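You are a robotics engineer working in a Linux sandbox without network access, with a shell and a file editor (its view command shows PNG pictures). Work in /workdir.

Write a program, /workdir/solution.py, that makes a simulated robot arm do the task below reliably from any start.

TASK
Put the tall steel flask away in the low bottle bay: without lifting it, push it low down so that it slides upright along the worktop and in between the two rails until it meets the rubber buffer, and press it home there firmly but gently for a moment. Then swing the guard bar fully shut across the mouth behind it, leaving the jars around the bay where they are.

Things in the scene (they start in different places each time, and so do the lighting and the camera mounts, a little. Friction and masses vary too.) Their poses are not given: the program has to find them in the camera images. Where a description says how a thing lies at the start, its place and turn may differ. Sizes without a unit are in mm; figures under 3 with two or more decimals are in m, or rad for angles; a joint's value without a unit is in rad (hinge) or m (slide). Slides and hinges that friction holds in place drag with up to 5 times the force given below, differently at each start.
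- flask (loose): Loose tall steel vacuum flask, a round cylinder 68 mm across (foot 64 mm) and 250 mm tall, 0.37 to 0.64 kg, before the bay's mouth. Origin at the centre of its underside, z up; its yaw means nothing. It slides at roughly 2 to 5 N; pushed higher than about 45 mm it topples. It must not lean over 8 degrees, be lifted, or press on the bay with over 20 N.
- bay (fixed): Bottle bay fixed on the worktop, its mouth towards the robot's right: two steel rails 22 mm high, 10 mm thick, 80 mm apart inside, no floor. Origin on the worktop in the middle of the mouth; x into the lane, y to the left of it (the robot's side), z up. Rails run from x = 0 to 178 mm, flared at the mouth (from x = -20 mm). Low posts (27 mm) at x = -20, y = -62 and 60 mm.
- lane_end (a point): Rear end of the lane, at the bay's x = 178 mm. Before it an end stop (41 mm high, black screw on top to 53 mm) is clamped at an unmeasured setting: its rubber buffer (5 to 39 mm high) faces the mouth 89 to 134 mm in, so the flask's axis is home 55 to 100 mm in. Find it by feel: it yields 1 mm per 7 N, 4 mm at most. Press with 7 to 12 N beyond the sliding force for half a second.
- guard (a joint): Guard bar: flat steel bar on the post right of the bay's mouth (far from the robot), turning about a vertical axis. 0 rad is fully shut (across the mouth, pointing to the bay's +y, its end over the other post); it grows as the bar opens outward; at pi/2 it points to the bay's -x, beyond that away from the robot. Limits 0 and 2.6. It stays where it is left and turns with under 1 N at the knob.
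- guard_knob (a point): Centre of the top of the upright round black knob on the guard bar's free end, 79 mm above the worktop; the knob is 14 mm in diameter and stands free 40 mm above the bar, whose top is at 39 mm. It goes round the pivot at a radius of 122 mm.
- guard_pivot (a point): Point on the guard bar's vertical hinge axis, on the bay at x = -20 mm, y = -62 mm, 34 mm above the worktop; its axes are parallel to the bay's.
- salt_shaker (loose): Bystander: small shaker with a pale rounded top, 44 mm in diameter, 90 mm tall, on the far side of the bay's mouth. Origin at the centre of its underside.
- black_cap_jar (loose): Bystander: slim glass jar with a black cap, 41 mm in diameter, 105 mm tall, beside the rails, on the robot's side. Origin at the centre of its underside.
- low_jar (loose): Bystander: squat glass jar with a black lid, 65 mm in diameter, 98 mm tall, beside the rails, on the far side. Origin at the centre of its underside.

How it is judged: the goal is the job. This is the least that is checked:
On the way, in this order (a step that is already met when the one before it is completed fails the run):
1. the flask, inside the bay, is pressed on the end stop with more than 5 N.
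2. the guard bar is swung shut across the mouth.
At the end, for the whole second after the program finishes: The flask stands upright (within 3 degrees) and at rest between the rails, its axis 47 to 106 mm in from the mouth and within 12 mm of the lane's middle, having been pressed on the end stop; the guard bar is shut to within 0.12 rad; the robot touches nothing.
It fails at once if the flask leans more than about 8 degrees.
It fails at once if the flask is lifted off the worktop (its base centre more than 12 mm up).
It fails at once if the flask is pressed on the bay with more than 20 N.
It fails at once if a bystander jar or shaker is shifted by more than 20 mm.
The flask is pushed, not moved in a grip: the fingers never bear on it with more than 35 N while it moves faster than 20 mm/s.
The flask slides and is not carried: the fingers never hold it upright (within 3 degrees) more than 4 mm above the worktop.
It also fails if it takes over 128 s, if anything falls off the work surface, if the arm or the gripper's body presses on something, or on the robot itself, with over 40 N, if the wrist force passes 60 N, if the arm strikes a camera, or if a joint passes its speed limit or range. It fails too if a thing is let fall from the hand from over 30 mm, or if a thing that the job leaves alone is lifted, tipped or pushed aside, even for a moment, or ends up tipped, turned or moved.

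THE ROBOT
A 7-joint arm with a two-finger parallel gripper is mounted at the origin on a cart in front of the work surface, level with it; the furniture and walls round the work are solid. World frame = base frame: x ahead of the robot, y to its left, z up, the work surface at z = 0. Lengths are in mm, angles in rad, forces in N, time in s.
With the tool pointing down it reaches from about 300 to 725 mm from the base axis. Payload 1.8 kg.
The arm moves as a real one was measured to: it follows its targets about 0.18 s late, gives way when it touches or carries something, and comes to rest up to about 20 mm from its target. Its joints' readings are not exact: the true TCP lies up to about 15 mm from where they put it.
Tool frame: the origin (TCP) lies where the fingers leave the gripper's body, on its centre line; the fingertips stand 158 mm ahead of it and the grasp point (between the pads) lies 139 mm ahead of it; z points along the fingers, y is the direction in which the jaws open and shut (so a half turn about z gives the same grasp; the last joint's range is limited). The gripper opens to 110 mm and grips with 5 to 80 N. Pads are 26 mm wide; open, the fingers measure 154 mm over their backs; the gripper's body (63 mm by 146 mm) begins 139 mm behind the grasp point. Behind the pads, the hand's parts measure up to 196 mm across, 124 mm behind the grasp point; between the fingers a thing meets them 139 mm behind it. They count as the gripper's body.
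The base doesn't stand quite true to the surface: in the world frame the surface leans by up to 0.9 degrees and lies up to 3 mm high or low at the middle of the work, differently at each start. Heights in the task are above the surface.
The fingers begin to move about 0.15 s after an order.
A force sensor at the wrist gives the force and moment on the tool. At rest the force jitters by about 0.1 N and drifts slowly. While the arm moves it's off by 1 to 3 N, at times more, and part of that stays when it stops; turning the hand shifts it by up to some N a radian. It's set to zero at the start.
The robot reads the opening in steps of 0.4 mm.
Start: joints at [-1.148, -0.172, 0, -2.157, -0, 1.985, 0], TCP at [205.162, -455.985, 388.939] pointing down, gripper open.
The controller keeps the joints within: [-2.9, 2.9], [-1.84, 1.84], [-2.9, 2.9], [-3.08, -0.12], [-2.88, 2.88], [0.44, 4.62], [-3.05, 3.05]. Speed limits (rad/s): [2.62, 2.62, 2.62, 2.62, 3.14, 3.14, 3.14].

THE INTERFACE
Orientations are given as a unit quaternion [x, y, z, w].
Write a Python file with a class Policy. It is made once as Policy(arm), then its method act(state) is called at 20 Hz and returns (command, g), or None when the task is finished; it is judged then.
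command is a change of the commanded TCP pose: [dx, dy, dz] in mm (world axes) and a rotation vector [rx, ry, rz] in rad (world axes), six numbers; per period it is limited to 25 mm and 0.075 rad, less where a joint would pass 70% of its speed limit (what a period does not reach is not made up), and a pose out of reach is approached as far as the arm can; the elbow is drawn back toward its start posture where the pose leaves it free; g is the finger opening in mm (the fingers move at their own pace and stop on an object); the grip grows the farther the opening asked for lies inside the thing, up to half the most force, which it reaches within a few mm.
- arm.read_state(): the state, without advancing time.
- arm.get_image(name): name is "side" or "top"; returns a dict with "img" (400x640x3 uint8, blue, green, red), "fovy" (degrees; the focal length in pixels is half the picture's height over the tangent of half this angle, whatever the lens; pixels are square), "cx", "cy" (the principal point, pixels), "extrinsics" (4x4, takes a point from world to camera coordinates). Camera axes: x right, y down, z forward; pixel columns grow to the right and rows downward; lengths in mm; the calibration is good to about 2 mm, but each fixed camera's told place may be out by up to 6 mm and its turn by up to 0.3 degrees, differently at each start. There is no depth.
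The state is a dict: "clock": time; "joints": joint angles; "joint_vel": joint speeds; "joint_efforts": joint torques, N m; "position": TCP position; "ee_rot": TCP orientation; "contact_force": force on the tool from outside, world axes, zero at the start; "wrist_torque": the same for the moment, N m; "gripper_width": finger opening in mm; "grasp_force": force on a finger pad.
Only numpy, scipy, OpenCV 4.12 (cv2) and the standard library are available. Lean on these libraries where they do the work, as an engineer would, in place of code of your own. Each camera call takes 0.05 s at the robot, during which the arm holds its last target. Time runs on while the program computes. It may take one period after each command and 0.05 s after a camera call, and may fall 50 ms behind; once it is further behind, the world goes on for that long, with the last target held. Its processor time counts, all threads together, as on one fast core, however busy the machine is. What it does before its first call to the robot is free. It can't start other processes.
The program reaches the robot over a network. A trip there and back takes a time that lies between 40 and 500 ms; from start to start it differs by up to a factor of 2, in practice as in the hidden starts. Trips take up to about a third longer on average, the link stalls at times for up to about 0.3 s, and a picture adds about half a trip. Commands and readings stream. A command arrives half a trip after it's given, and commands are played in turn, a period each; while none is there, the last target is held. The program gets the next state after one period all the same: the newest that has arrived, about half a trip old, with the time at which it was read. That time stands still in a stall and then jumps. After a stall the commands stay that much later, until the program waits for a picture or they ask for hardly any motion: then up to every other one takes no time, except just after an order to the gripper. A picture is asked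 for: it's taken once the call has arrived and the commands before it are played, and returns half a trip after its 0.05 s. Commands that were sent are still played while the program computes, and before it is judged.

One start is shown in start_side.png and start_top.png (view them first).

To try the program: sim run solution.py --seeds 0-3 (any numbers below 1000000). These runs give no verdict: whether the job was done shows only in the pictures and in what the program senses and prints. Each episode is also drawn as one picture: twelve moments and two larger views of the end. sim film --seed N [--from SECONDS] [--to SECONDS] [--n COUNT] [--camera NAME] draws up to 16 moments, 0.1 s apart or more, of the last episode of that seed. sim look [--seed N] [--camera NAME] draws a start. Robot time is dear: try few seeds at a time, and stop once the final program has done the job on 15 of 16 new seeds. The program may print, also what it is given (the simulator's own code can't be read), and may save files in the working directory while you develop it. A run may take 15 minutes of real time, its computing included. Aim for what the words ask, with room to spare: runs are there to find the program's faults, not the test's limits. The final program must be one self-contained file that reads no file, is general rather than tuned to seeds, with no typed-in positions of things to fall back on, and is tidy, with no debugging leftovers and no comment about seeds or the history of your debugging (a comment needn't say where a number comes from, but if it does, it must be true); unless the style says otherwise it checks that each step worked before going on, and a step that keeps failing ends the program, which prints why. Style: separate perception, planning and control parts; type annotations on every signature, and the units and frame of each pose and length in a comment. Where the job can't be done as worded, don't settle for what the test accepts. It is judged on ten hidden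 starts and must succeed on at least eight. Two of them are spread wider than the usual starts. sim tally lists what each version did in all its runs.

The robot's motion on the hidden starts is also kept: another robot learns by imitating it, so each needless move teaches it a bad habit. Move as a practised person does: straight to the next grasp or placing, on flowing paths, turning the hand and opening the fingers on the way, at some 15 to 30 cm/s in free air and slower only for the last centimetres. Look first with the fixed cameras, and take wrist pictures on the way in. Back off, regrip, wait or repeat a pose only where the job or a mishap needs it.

View /workdir/start_side.png

View /workdir/start_top.png

```bash
cd /workdir; ls -la; sim --help; sim run --help; sim look --help; sim film --help; nproc; python3 -V
```

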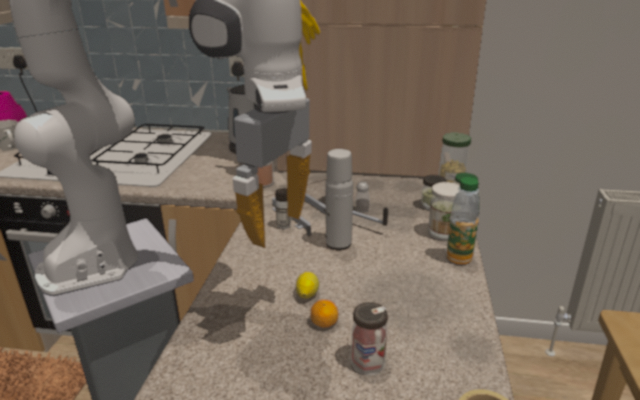

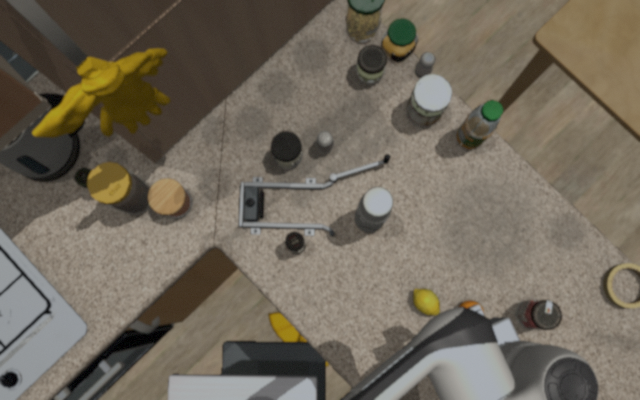

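```text
total 680
drwxr-xr-x  3 agent agent   4096 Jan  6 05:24 .
drwxr-xr-x 23 root  root    4096 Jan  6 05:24 ..
drwxr-xr-x  2 agent agent   4096 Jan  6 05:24 pics
-rw-r--r--  1 agent agent 326249 Jan  1  1970 start_side.png
-rw-r--r--  1 agent agent 353001 Jan  1  1970 start_top.png
usage: sim [-h] {run,look,film,tally} ...

positional arguments:
  {run,look,film,tally}

options:
  -h, --help            show this help message and exit
usage: sim run [-h] [--seeds SEEDS] [--film] program

positional arguments:
  program

options:
  -h, --help     show this help message and exit
  --seeds SEEDS
  --film
usage: sim look [-h] [--seed SEED] [--camera CAMERA]

options:
  -h, --help       show this help message and exit
  --seed SEED
  --camera CAMERA
usage: sim film [-h] [--seed SEED] [--from START] [--to STOP] [--n N]
                [--camera CAMERA]

options:
  -h, --help       show this help message and exit
  --seed SEED
  --from START
  --to STOP
  --n N
  --camera CAMERA
4
Python 3.13.15
```

```bash
cd /workdir; ls pics; for s in 1 2; do sim look --seed $s; done; sim look --seed 3 --camera top; ls pics
cat > grab.py <<'E'
import numpy as np, cv2, pickle, time
class Policy:
    def __init__(s, arm):
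        s.arm=arm
        st=arm.read_state()
        print(st)
        d={'st':st}
        for n in ('top','side'):
            d[n]=arm.get_image(n)
            print(n,{k:v for k,v in d[n].items() if k!='img'}, arm.read_state()['clock'])
        pickle.dump(d,open('/workdir/data/g_%d.pkl'%int(time.time()*1000),'wb'))
    def act(s,st): return None
E
mkdir -p data; sim run grab.py --seeds 0-1; ls data pics; sim tally
```

```text
picture: /workdir/pics/look_1.png
picture: /workdir/pics/look_2.png
picture: /workdir/pics/look_3.png
look_1.png
look_2.png
look_3.png
seed 0: ran (3.08 s)
  peaks (forces smoothed over 0.04 s; joint_speed as a share of its limit): {'wrist_N': 0.09, 'joint_speed': 0.0}
  printed:
    {'clock': 0.0, 'joints': array([-1.14800261e+00, -1.61326045e-01,  9.45849424e-06, -2.15627885e+00,
            1.41315524e-06,  1.98545346e+00,  4.92539324e-06]), 'joint_vel': array([-2.08332970e-03,  3.58082026e-05, -1.22723491e-03,  2.11764597e-04,
            1.13589061e-03,  2.95777287e-03,  2.77003702e-05]), 'joint_efforts': array([ -0.0998977 , -28.61620866,  -0.27781733,  26.02755987,
             0.74681864,   2.86780195,  -0.03227881]), 'position': array([ 205.48040415, -456.68453846,  383.97453107]), 'ee_rot': array([ 0.83972658, -0.54298869, -0.00398853, -0.00257892]), 'contact_force': array([0., 0., 0.]), 'wrist_torque': array([-0.00440378, -0.00284853, -0.00662398]), 'grasp_force': 0.0, 'gripper_width': 110.376}
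    top {'fovy': 35.46059753187533, 'cx': 327.6023837817591, 'cy': 202.9989540406497, 'extrinsics': array([[ 2.63960422e-03, -9.99976611e-01, -6.30958397e-03,
            -1.48744172e+02],
           [-9.91188346e-01, -1.78069435e-03, -1.32448073e-01,
             5.20287817e+02],
           [ 1.32433739e-01,  6.60359659e-03, -9.91169863e-01,
             1.32533874e+03],
           [ 0.00000000e+00,  0.00000000e+00,  0.00000000e+00,
             1.00000000e+00]])} 0.575
    side {'fovy': 43.14856637634844, 'cx': 321.1144651772618, 'cy': 192.72636688446593, 'extrinsics': array([[ 7.95349305e-01, -6.05560630e-01, -2.67545662e-02,
            -4.99827154e+02],
           [-2.87868418e-01, -3.38509339e-01, -8.95847756e-01,
             1.54045244e+02],
           [ 5.33433461e-01,  7.20213684e-01, -4.43554948e-01,
             1.20863579e+03],
           [ 0.00000000e+00,  0.00000000e+00,  0.00000000e+00,
             1.00000000e+00]])} 1.475
seed 1: ran (2.36 s)
  peaks (forces smoothed over 0.04 s; joint_speed as a share of its limit): {'wrist_N': 0.05, 'joint_speed': 0.0}
  printed:
    {'clock': 0.0, 'joints': array([-1.14799965e+00, -1.61334114e-01,  6.13745897e-07, -2.15628237e+00,
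            4.53084011e-06,  1.98545818e+00, -1.29832774e-06]), 'joint_vel': array([-0.00178215,  0.00039731,  0.00211646,  0.00171436,  0.00116449,
            0.00135147,  0.00023773]), 'joint_efforts': array([  0.31195007, -28.69445426,   0.2032554 ,  26.0244105 ,
             0.78609374,   2.86305895,  -0.03286761]), 'position': array([ 205.47790463, -456.68514486,  383.97732381]), 'ee_rot': array([ 0.83972637, -0.54298904, -0.00398346, -0.00257822]), 'contact_force': array([0., 0., 0.]), 'wrist_torque': array([ 0.00653661, -0.01495546,  0.00442472]), 'grasp_force': 0.0, 'gripper_width': 110.376}
    top {'fovy': 35.46059753187533, 'cx': 327.6023837817591, 'cy': 202.9989540406497, 'extrinsics': array([[-1.91444213e-02, -9.99800822e-01,  5.63982925e-03,
            -1.55486970e+02],
           [-9.95206572e-01,  1.85147687e-02, -9.60264678e-02,
             4.90366706e+02],
           [ 9.59029213e-02, -7.45116629e-03, -9.95362803e-01,
             1.33432330e+03],
           [ 0.00000000e+00,  0.00000000e+00,  0.00000000e+00,
             1.00000000e+00]])} 0.3833
    side {'fovy': 43.14856637634844, 'cx': 321.1144651772618, 'cy': 192.72636688446593, 'extrinsics': array([[ 8.01402537e-01, -5.97831367e-01, -1.87518231e-02,
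            -5.08740043e+02],
           [-3.04122647e-01, -3.80284691e-01, -8.73437445e-01,
             1.33983329e+02],
           [ 5.15037270e-01,  7.05677838e-01, -4.86575174e-01,
             1.21401908e+03],
           [ 0.00000000e+00,  0.00000000e+00,  0.00000000e+00,
             1.00000000e+00]])} 0.8417
2 run
data:
g_1799213166392.pkl
g_1799213167444.pkl

pics:
look_1.png
look_2.png
look_3.png
version 1, grab.py: 2 runs, on seeds 0-1; peak wrist force 0 N, highest fall 0 mm, largest shift of a thing to be left alone 0 mm
The program as it stands hasn't run.
```

View /workdir/pics/look_1.png

View /workdir/pics/look_2.png

View /workdir/pics/look_3.png

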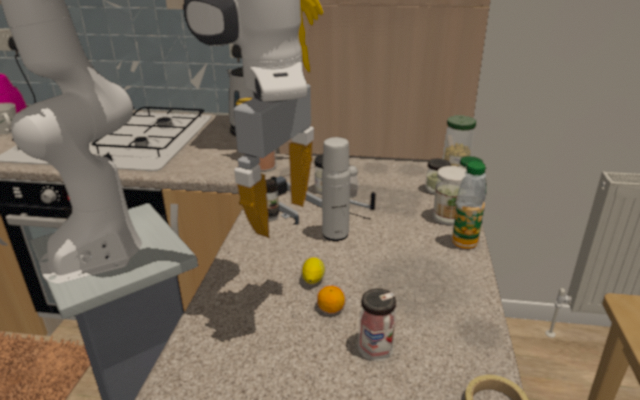

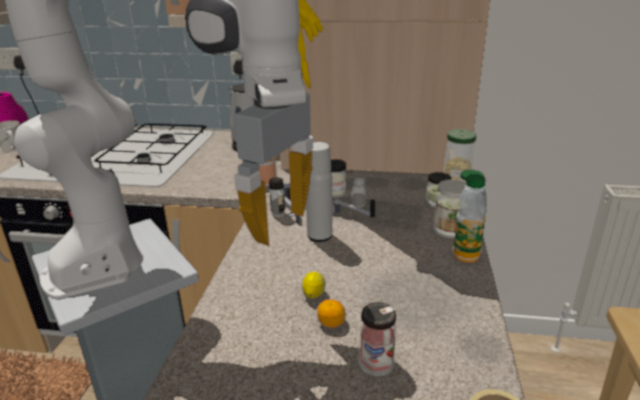

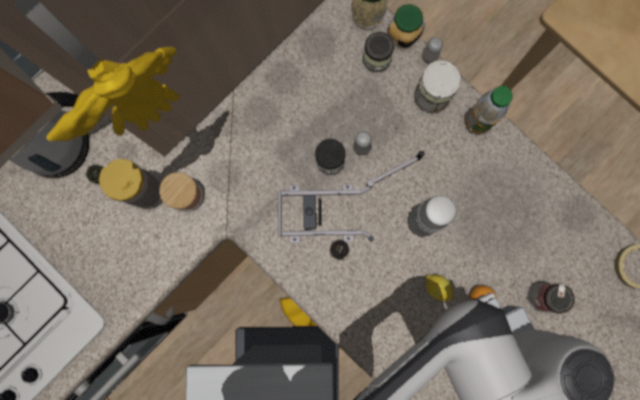

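```bash
cd /workdir; sim run grab.py --seeds 2-11 | grep -E "^seed"; cat > util.py <<'E'
import numpy as np, cv2, pickle, glob
def load():
    return [pickle.load(open(f,'rb')) for f in sorted(glob.glob('/workdir/data/g_*.pkl'))]
def K(c):
    f=200/np.tan(np.radians(c['fovy'])/2); return np.array([[f,0,c['cx']],[0,f,c['cy']],[0,0,1]])
def P(c): return K(c)@c['extrinsics'][:3]
def ortho(c,z,x0=250,x1=750,y0=-450,y1=150,s=1.):
    H=P(c)@np.array([[0,-1/s,x1],[-1/s,0,y1],[0,0,z],[0,0,1]])
    return cv2.warpPerspective(c['img'],H,(int((y1-y0)*s),int((x1-x0)*s)),flags=cv2.INTER_CUBIC|cv2.WARP_INVERSE_MAP)
E
python3 -c "
from util import *
D=load()
im=[ortho(d['top'],22) for d in D]
cv2.imwrite('pics/o.png',np.vstack([np.hstack(im[i:i+3]) for i in range(0,12,3)]))
cv2.imwrite('pics/z.png',ortho(D[0]['top'],22,s=2.5))
im=[cv2.resize(d['side']['img'][110:270,220:420],None,fx=3,fy=3,interpolation=cv2.INTER_CUBIC) for d in D]
cv2.imwrite('pics/s.png',np.vstack([np.hstack(im[i:i+3]) for i in range(0,12,3)]))
for d in D:
  for n in ('top','side'): E=d[n]['extrinsics'];print(n,(-E[:3,:3].T@E[:3,3]).round(),end=' ')
  print()
"
```

View /workdir/pics/o.png

View /workdir/pics/z.png

View /workdir/pics/s.png

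```text
seed 2: ran (2.98 s)
seed 3: ran (2.97 s)
seed 4: ran (2.65 s)
seed 5: ran (2.8 s)
seed 6: ran (2.41 s)
seed 7: ran (3.25 s)
seed 8: ran (3.22 s)
seed 9: ran (2.56 s)
seed 10: ran (2.49 s)
seed 11: ran (2.45 s)
top [ 357. -155. 1376.] side [ -177. -1110.   698.] 
top [ 341. -157. 1382.] side [ -203. -1121.   661.] 
top [ 323. -178. 1402.] side [ -182. -1123.   672.] 
top [ 321. -170. 1393.] side [ -213. -1121.   664.] 
top [ 317. -175. 1400.] side [ -174. -1129.   662.] 
top [ 354. -154. 1375.] side [ -190. -1107.   701.] 
top [ 339. -180. 1406.] side [ -193. -1122.   697.] 
top [ 332. -163. 1371.] side [ -206. -1142.   645.] 
top [ 328. -155. 1399.] side [ -177. -1132.   684.] 
top [ 323. -149. 1393.] side [ -171. -1107.   687.] 
top [ 344. -169. 1408.] side [ -182. -1099.   669.] 
top [ 310. -152. 1368.] side [ -202. -1115.   669.]
```

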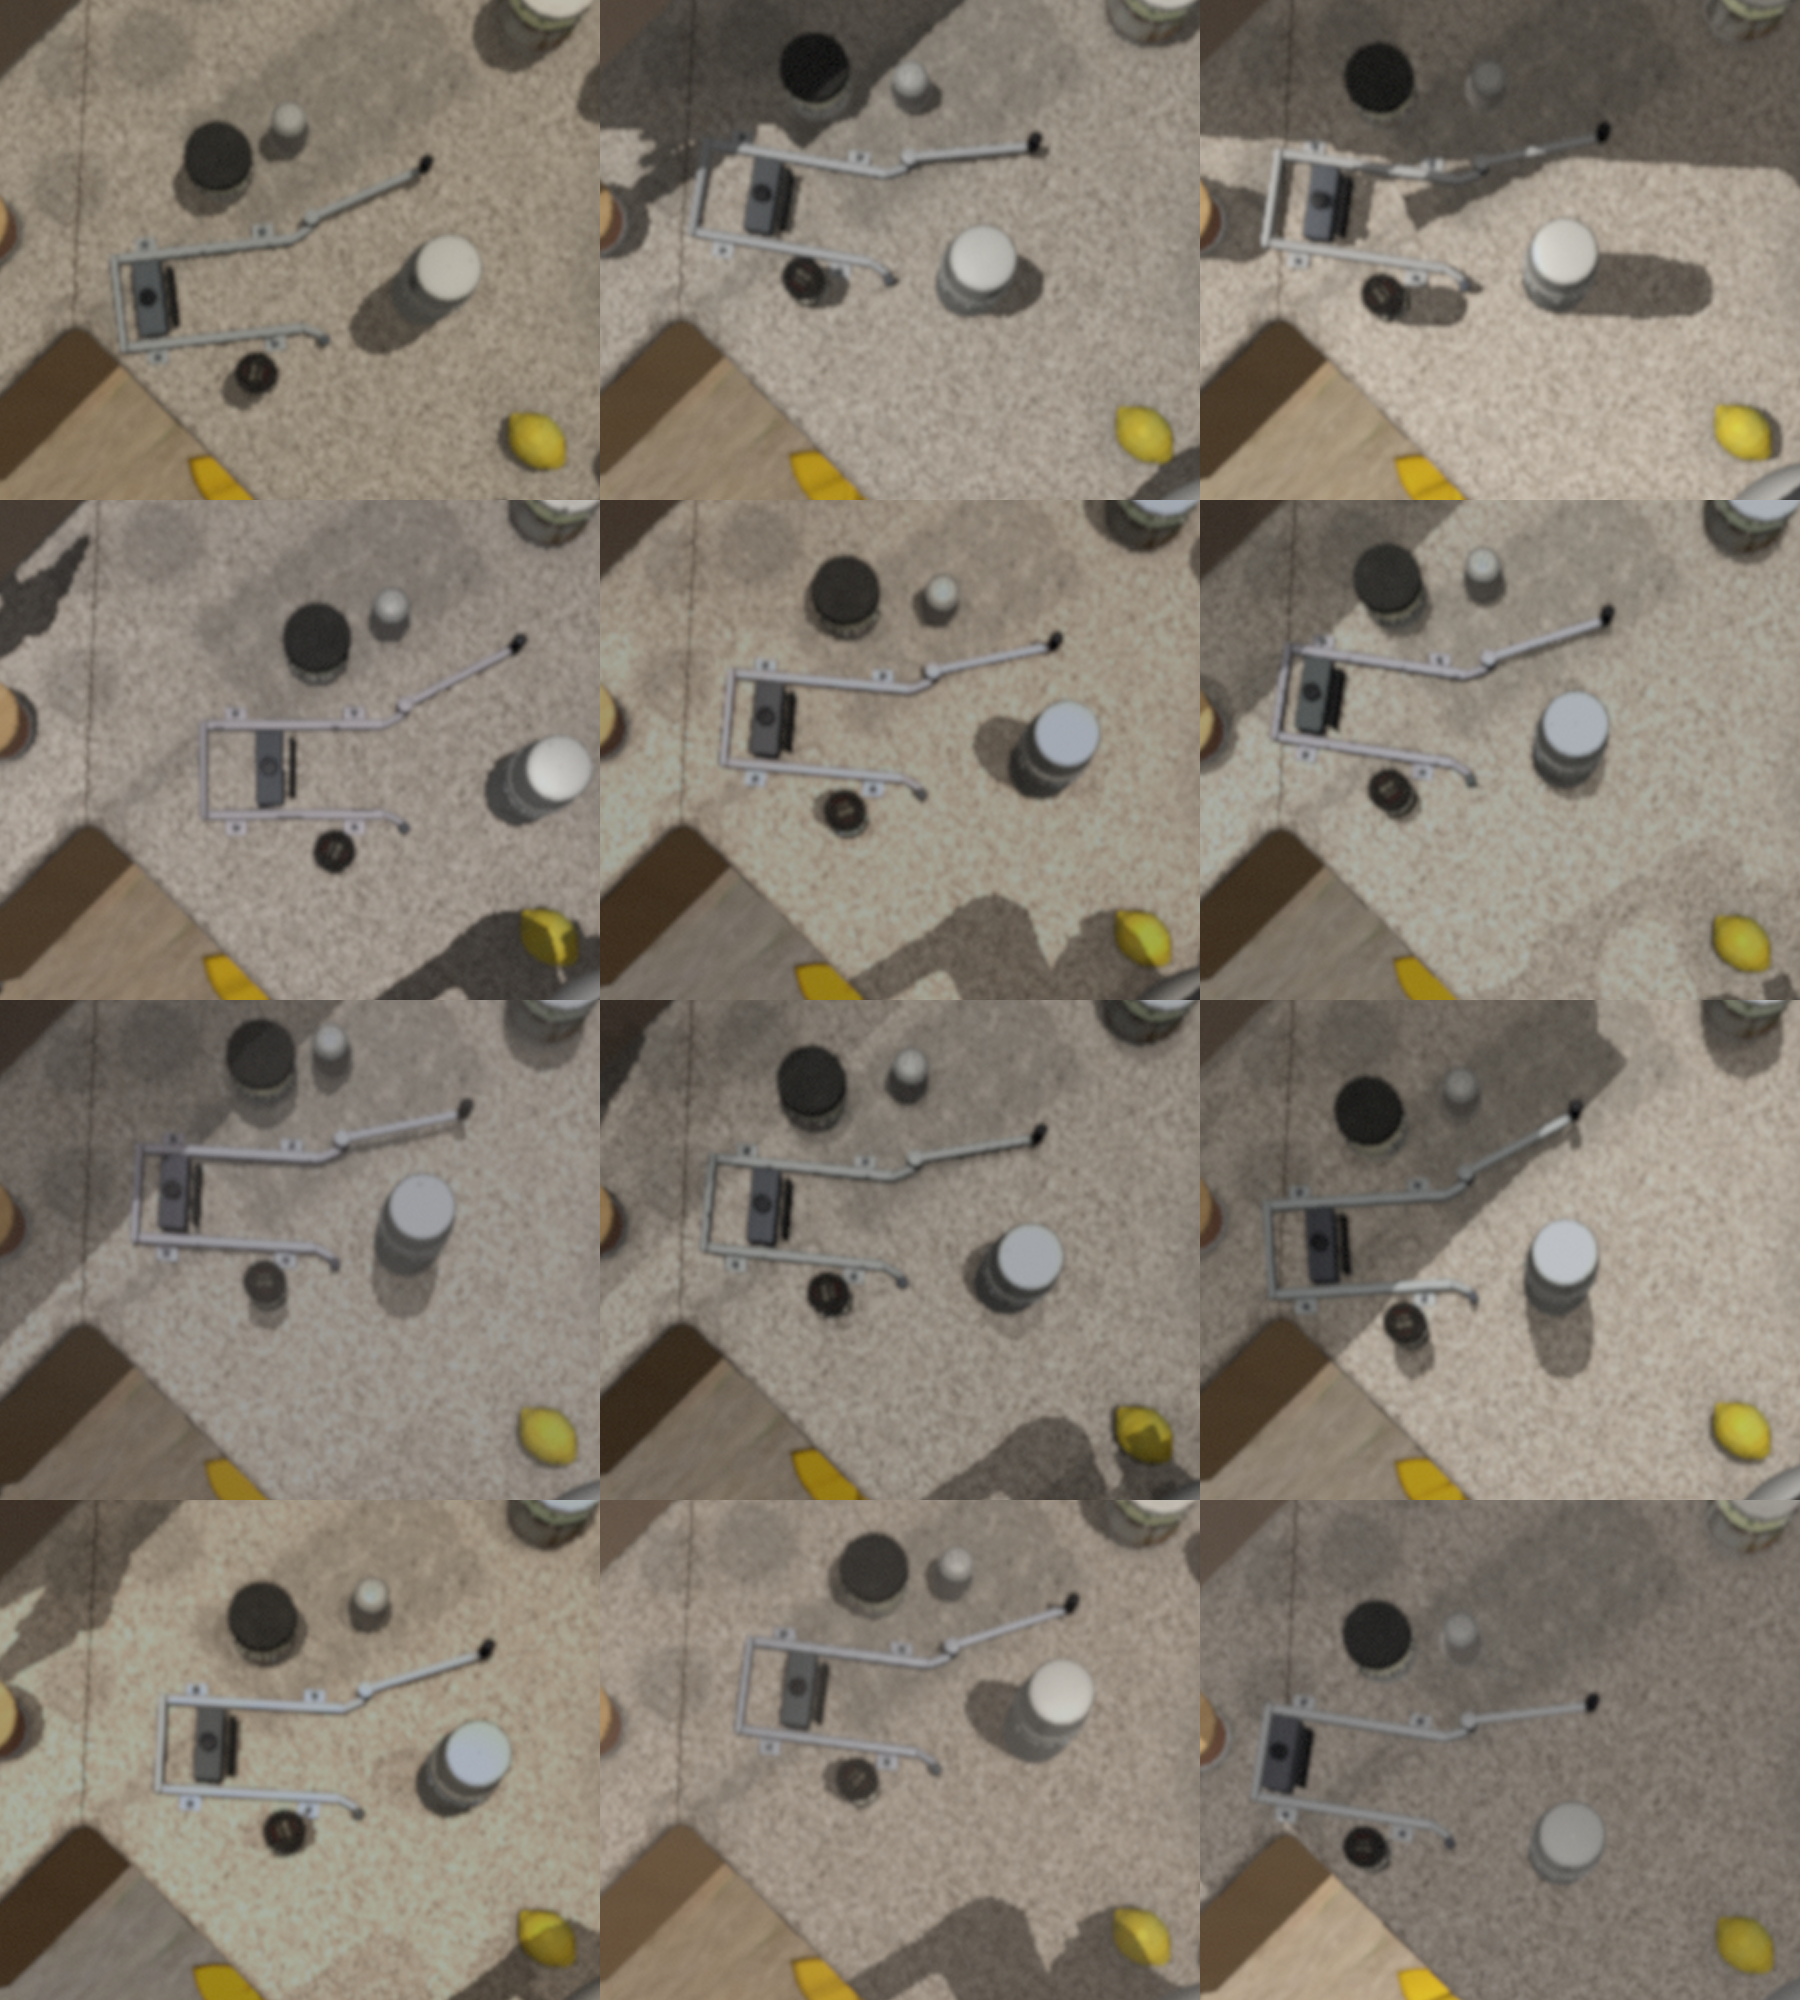

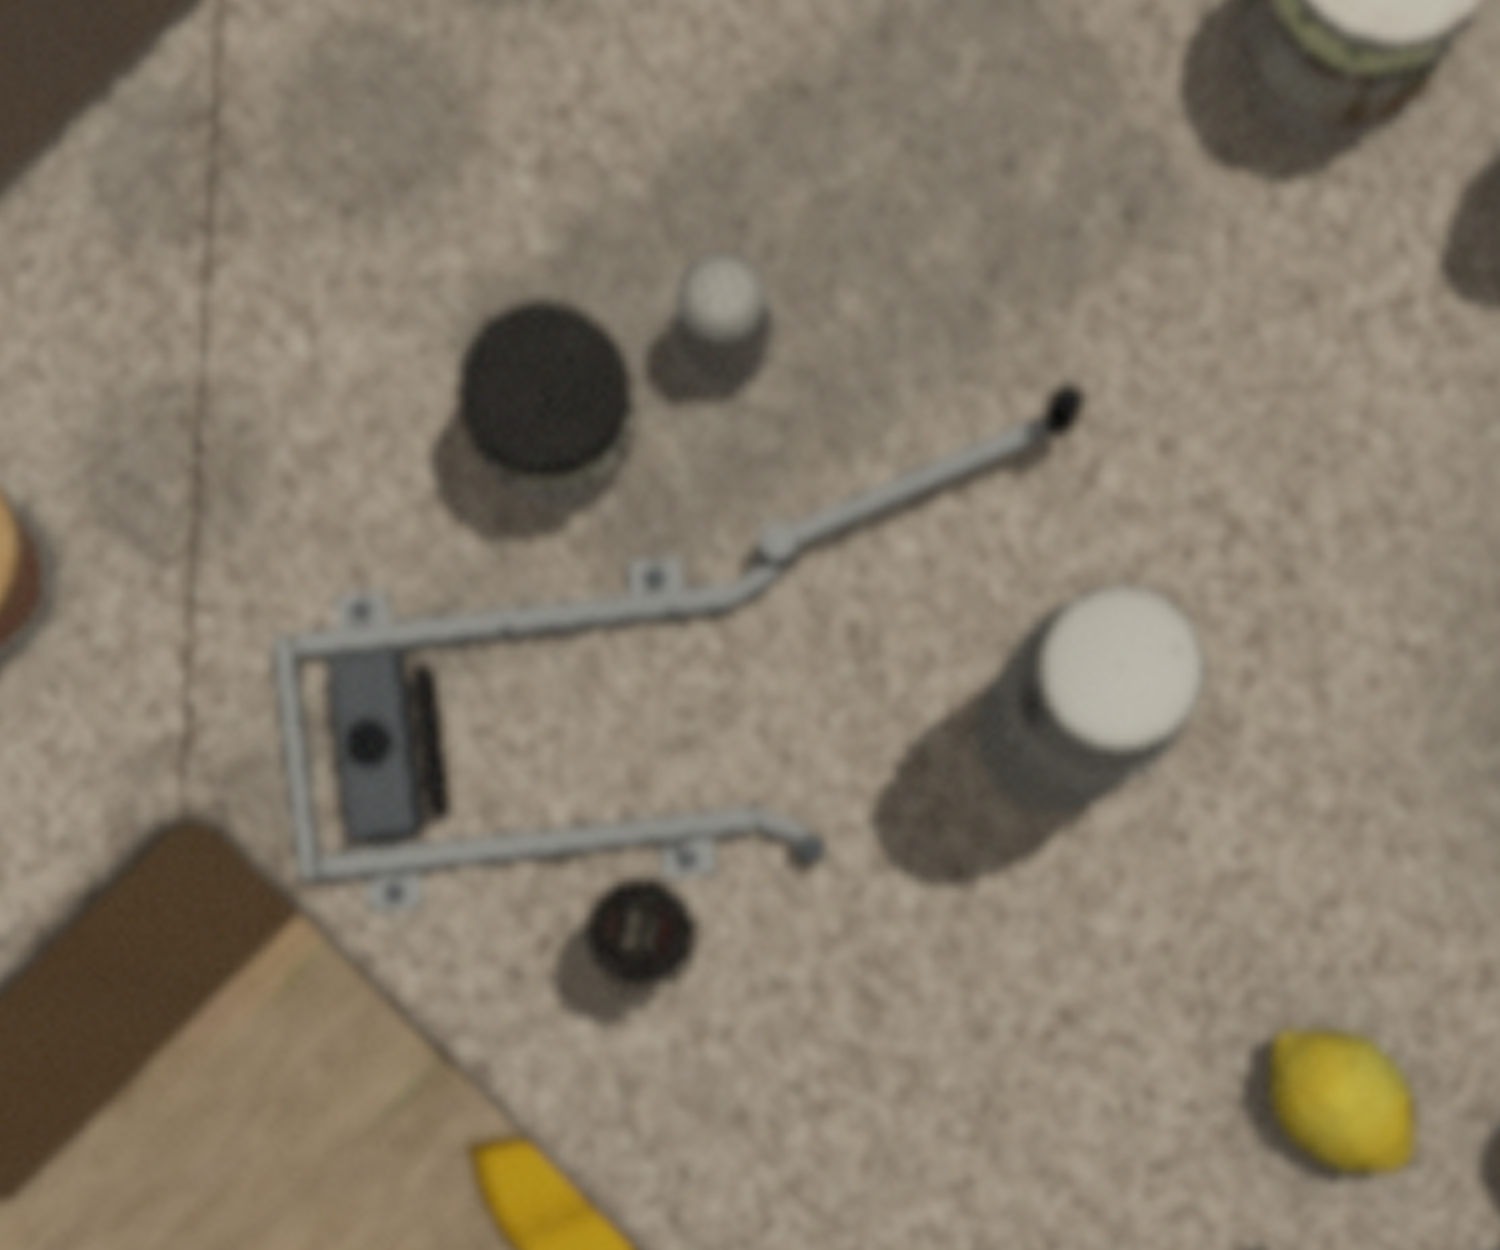

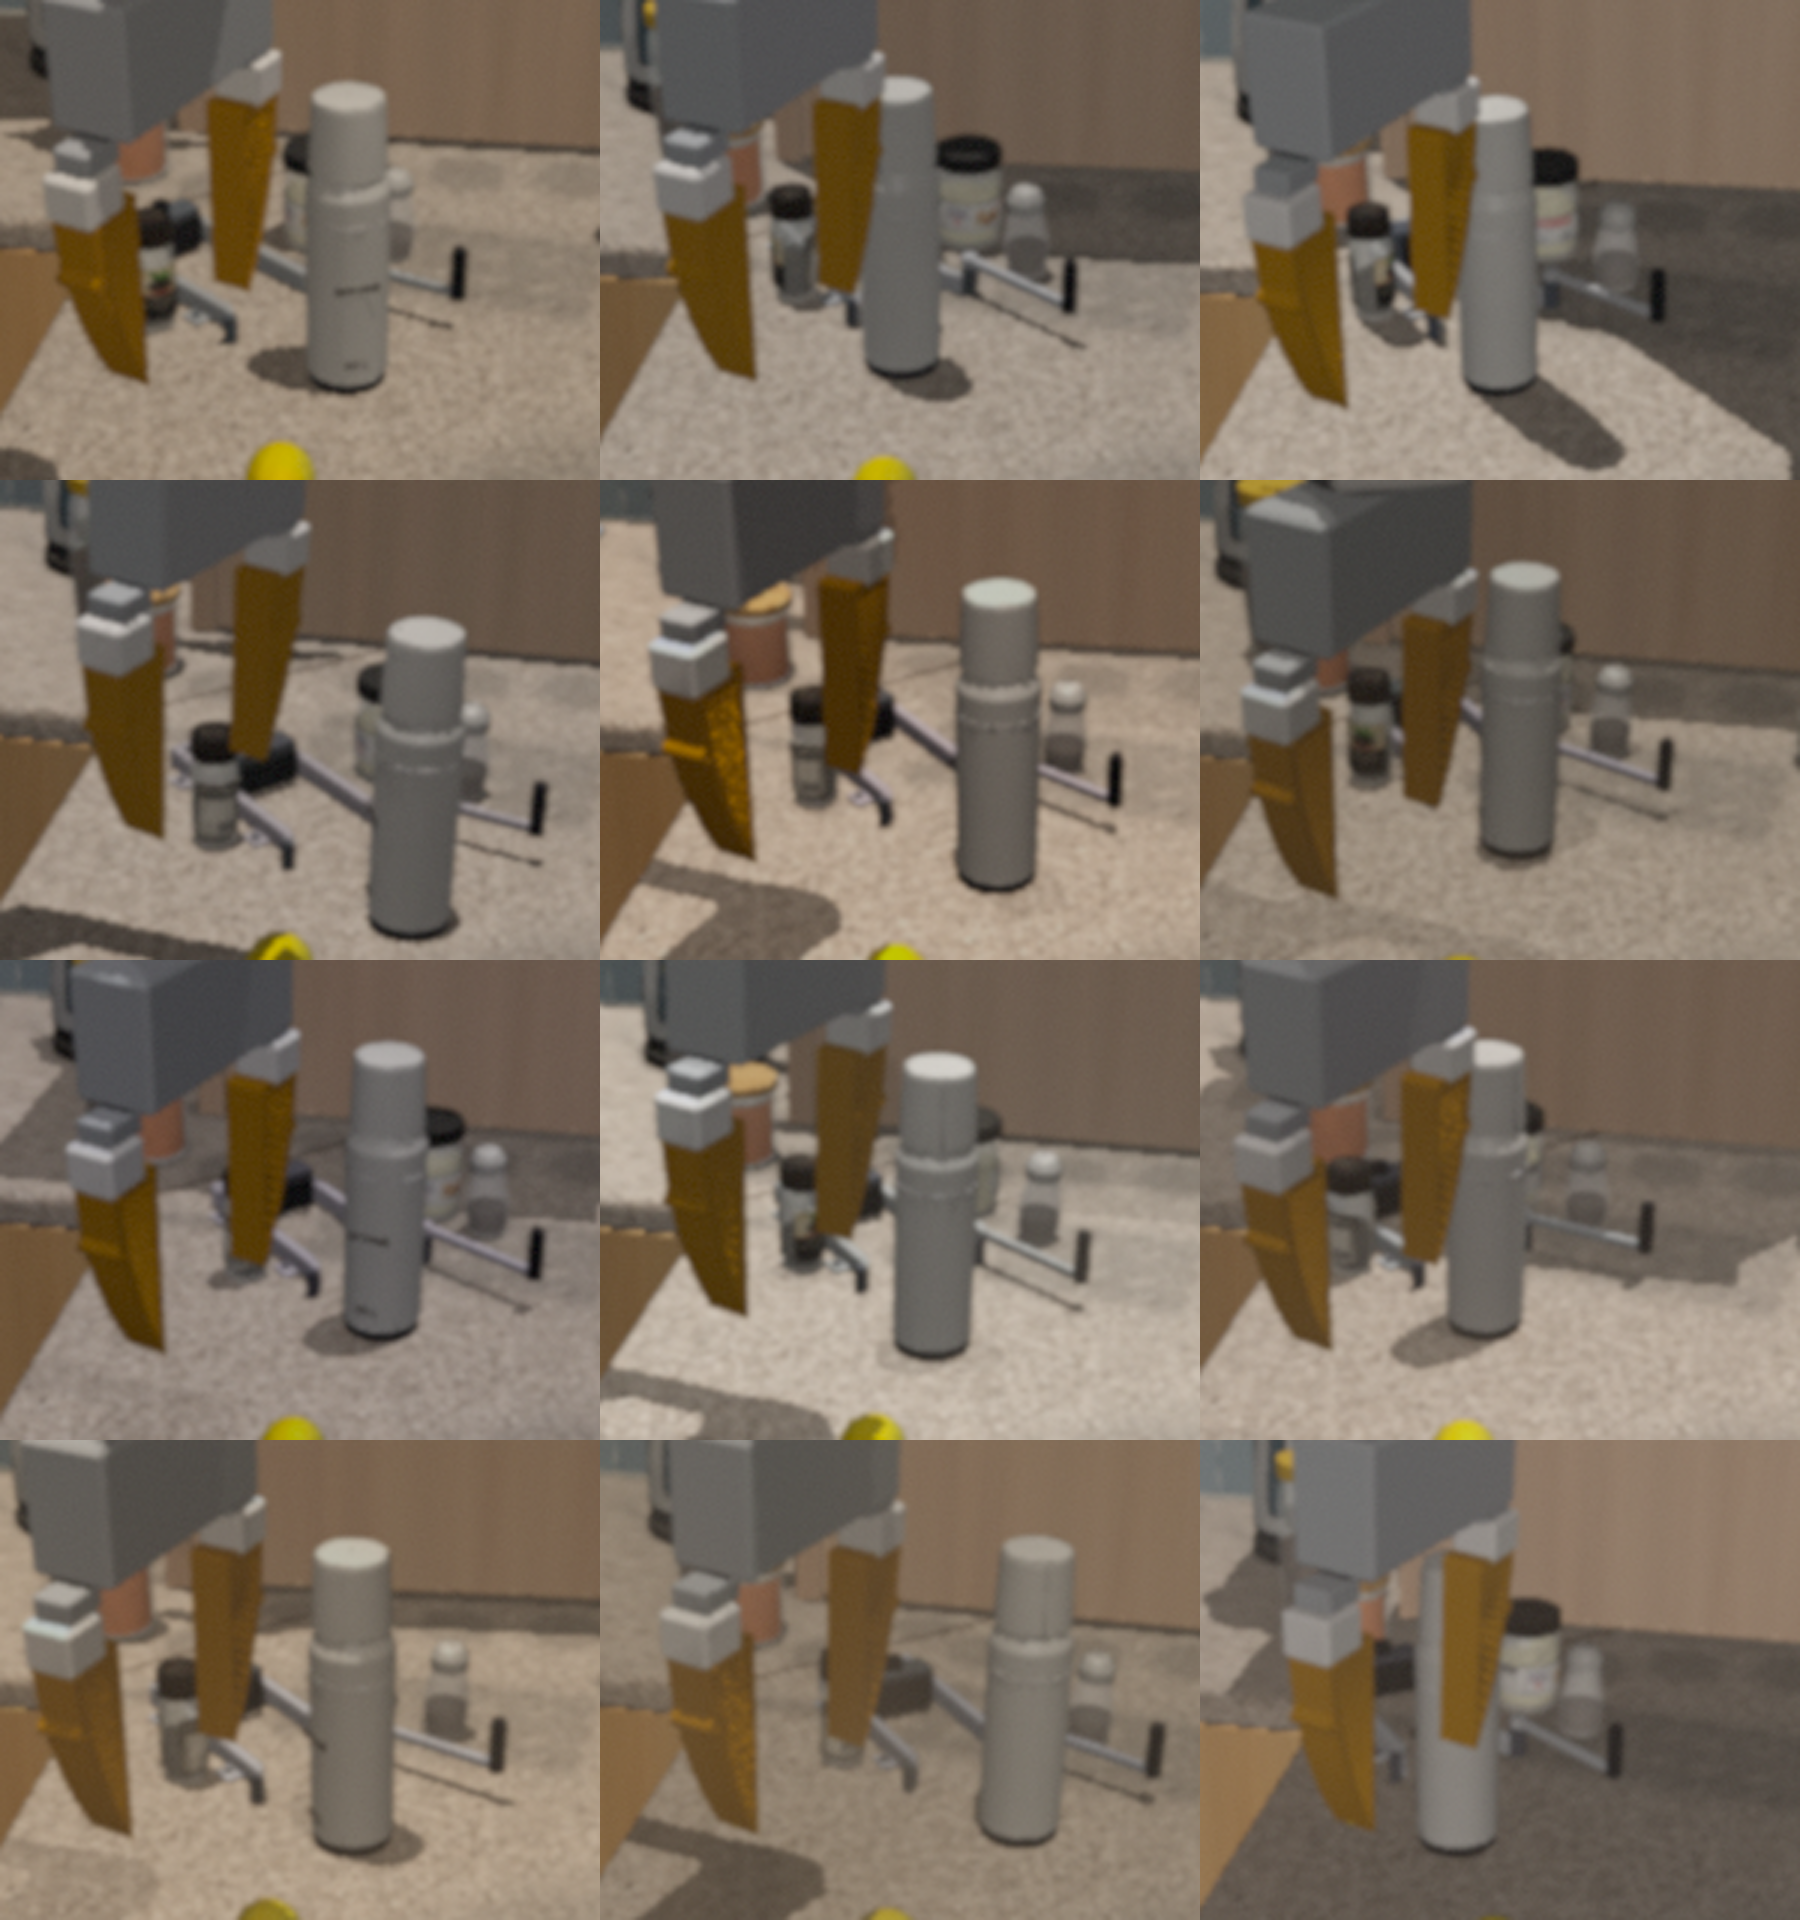

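```bash
cd /workdir; cat > kin.py <<'E'
import numpy as np
from scipy.spatial.transform import Rotation as R
DH=[(0,333,0),(0,0,-90),(0,316,90),(82.5,0,90),(-82.5,384,-90),(0,0,90),(88,0,90)]
def fk(q,d8=107,all=False):
    T=np.eye(4);L=[]
    for (a,d,al),t in zip(DH,q):
        al=np.radians(al);c,s,ca,sa=np.cos(t),np.sin(t),np.cos(al),np.sin(al)
        T=T@np.array([[c,-s,0,a],[s*ca,c*ca,-sa,-d*sa],[s*sa,c*sa,ca,d*ca],[0,0,0,1]]);L.append(T)
    T=T@np.array([[1,0,0,0],[0,1,0,0],[0,0,1,d8],[0,0,0,1]])
    return (T,L) if all else T
if __name__=='__main__':
    T=fk([-1.148,-0.161326,0,-2.156279,0,1.985453,0]);print(T,R.from_matrix(T[:3,:3]).as_quat())
E
python3 kin.py
python3 -c "
from util import *
D=load()
im=[]
for d in D:
  o=np.log(ortho(d['top'],22,s=.75).astype(np.float32)+4)
  c=cv2.GaussianBlur(o[...,0]-o[...,2],(0,0),1.2)
  im.append(np.clip((c-np.median(c))*500+100,0,255).astype(np.uint8))
cv2.imwrite('pics/o.png',np.vstack([np.hstack(im[i:i+4]) for i in range(0,12,4)]))
cv2.imwrite('pics/z.png',np.hstack([ortho(D[0]['top'],z,100,900,-800,200,s=.9) for z in (0,200)]))
"
```

View /workdir/pics/o.png

View /workdir/pics/z.png

```text
[[ 4.10293635e-01 -9.11945140e-01 -3.89790680e-03  2.05802507e+02]
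 [-9.11903989e-01 -4.10312151e-01  8.66334852e-03 -4.57409306e+02]
 [-9.49985710e-03  1.20871733e-16 -9.99954875e-01  4.67470630e+02]
 [ 0.00000000e+00  0.00000000e+00  0.00000000e+00  1.00000000e+00]] [ 0.83972624 -0.5429892  -0.00398873 -0.00257922]
```

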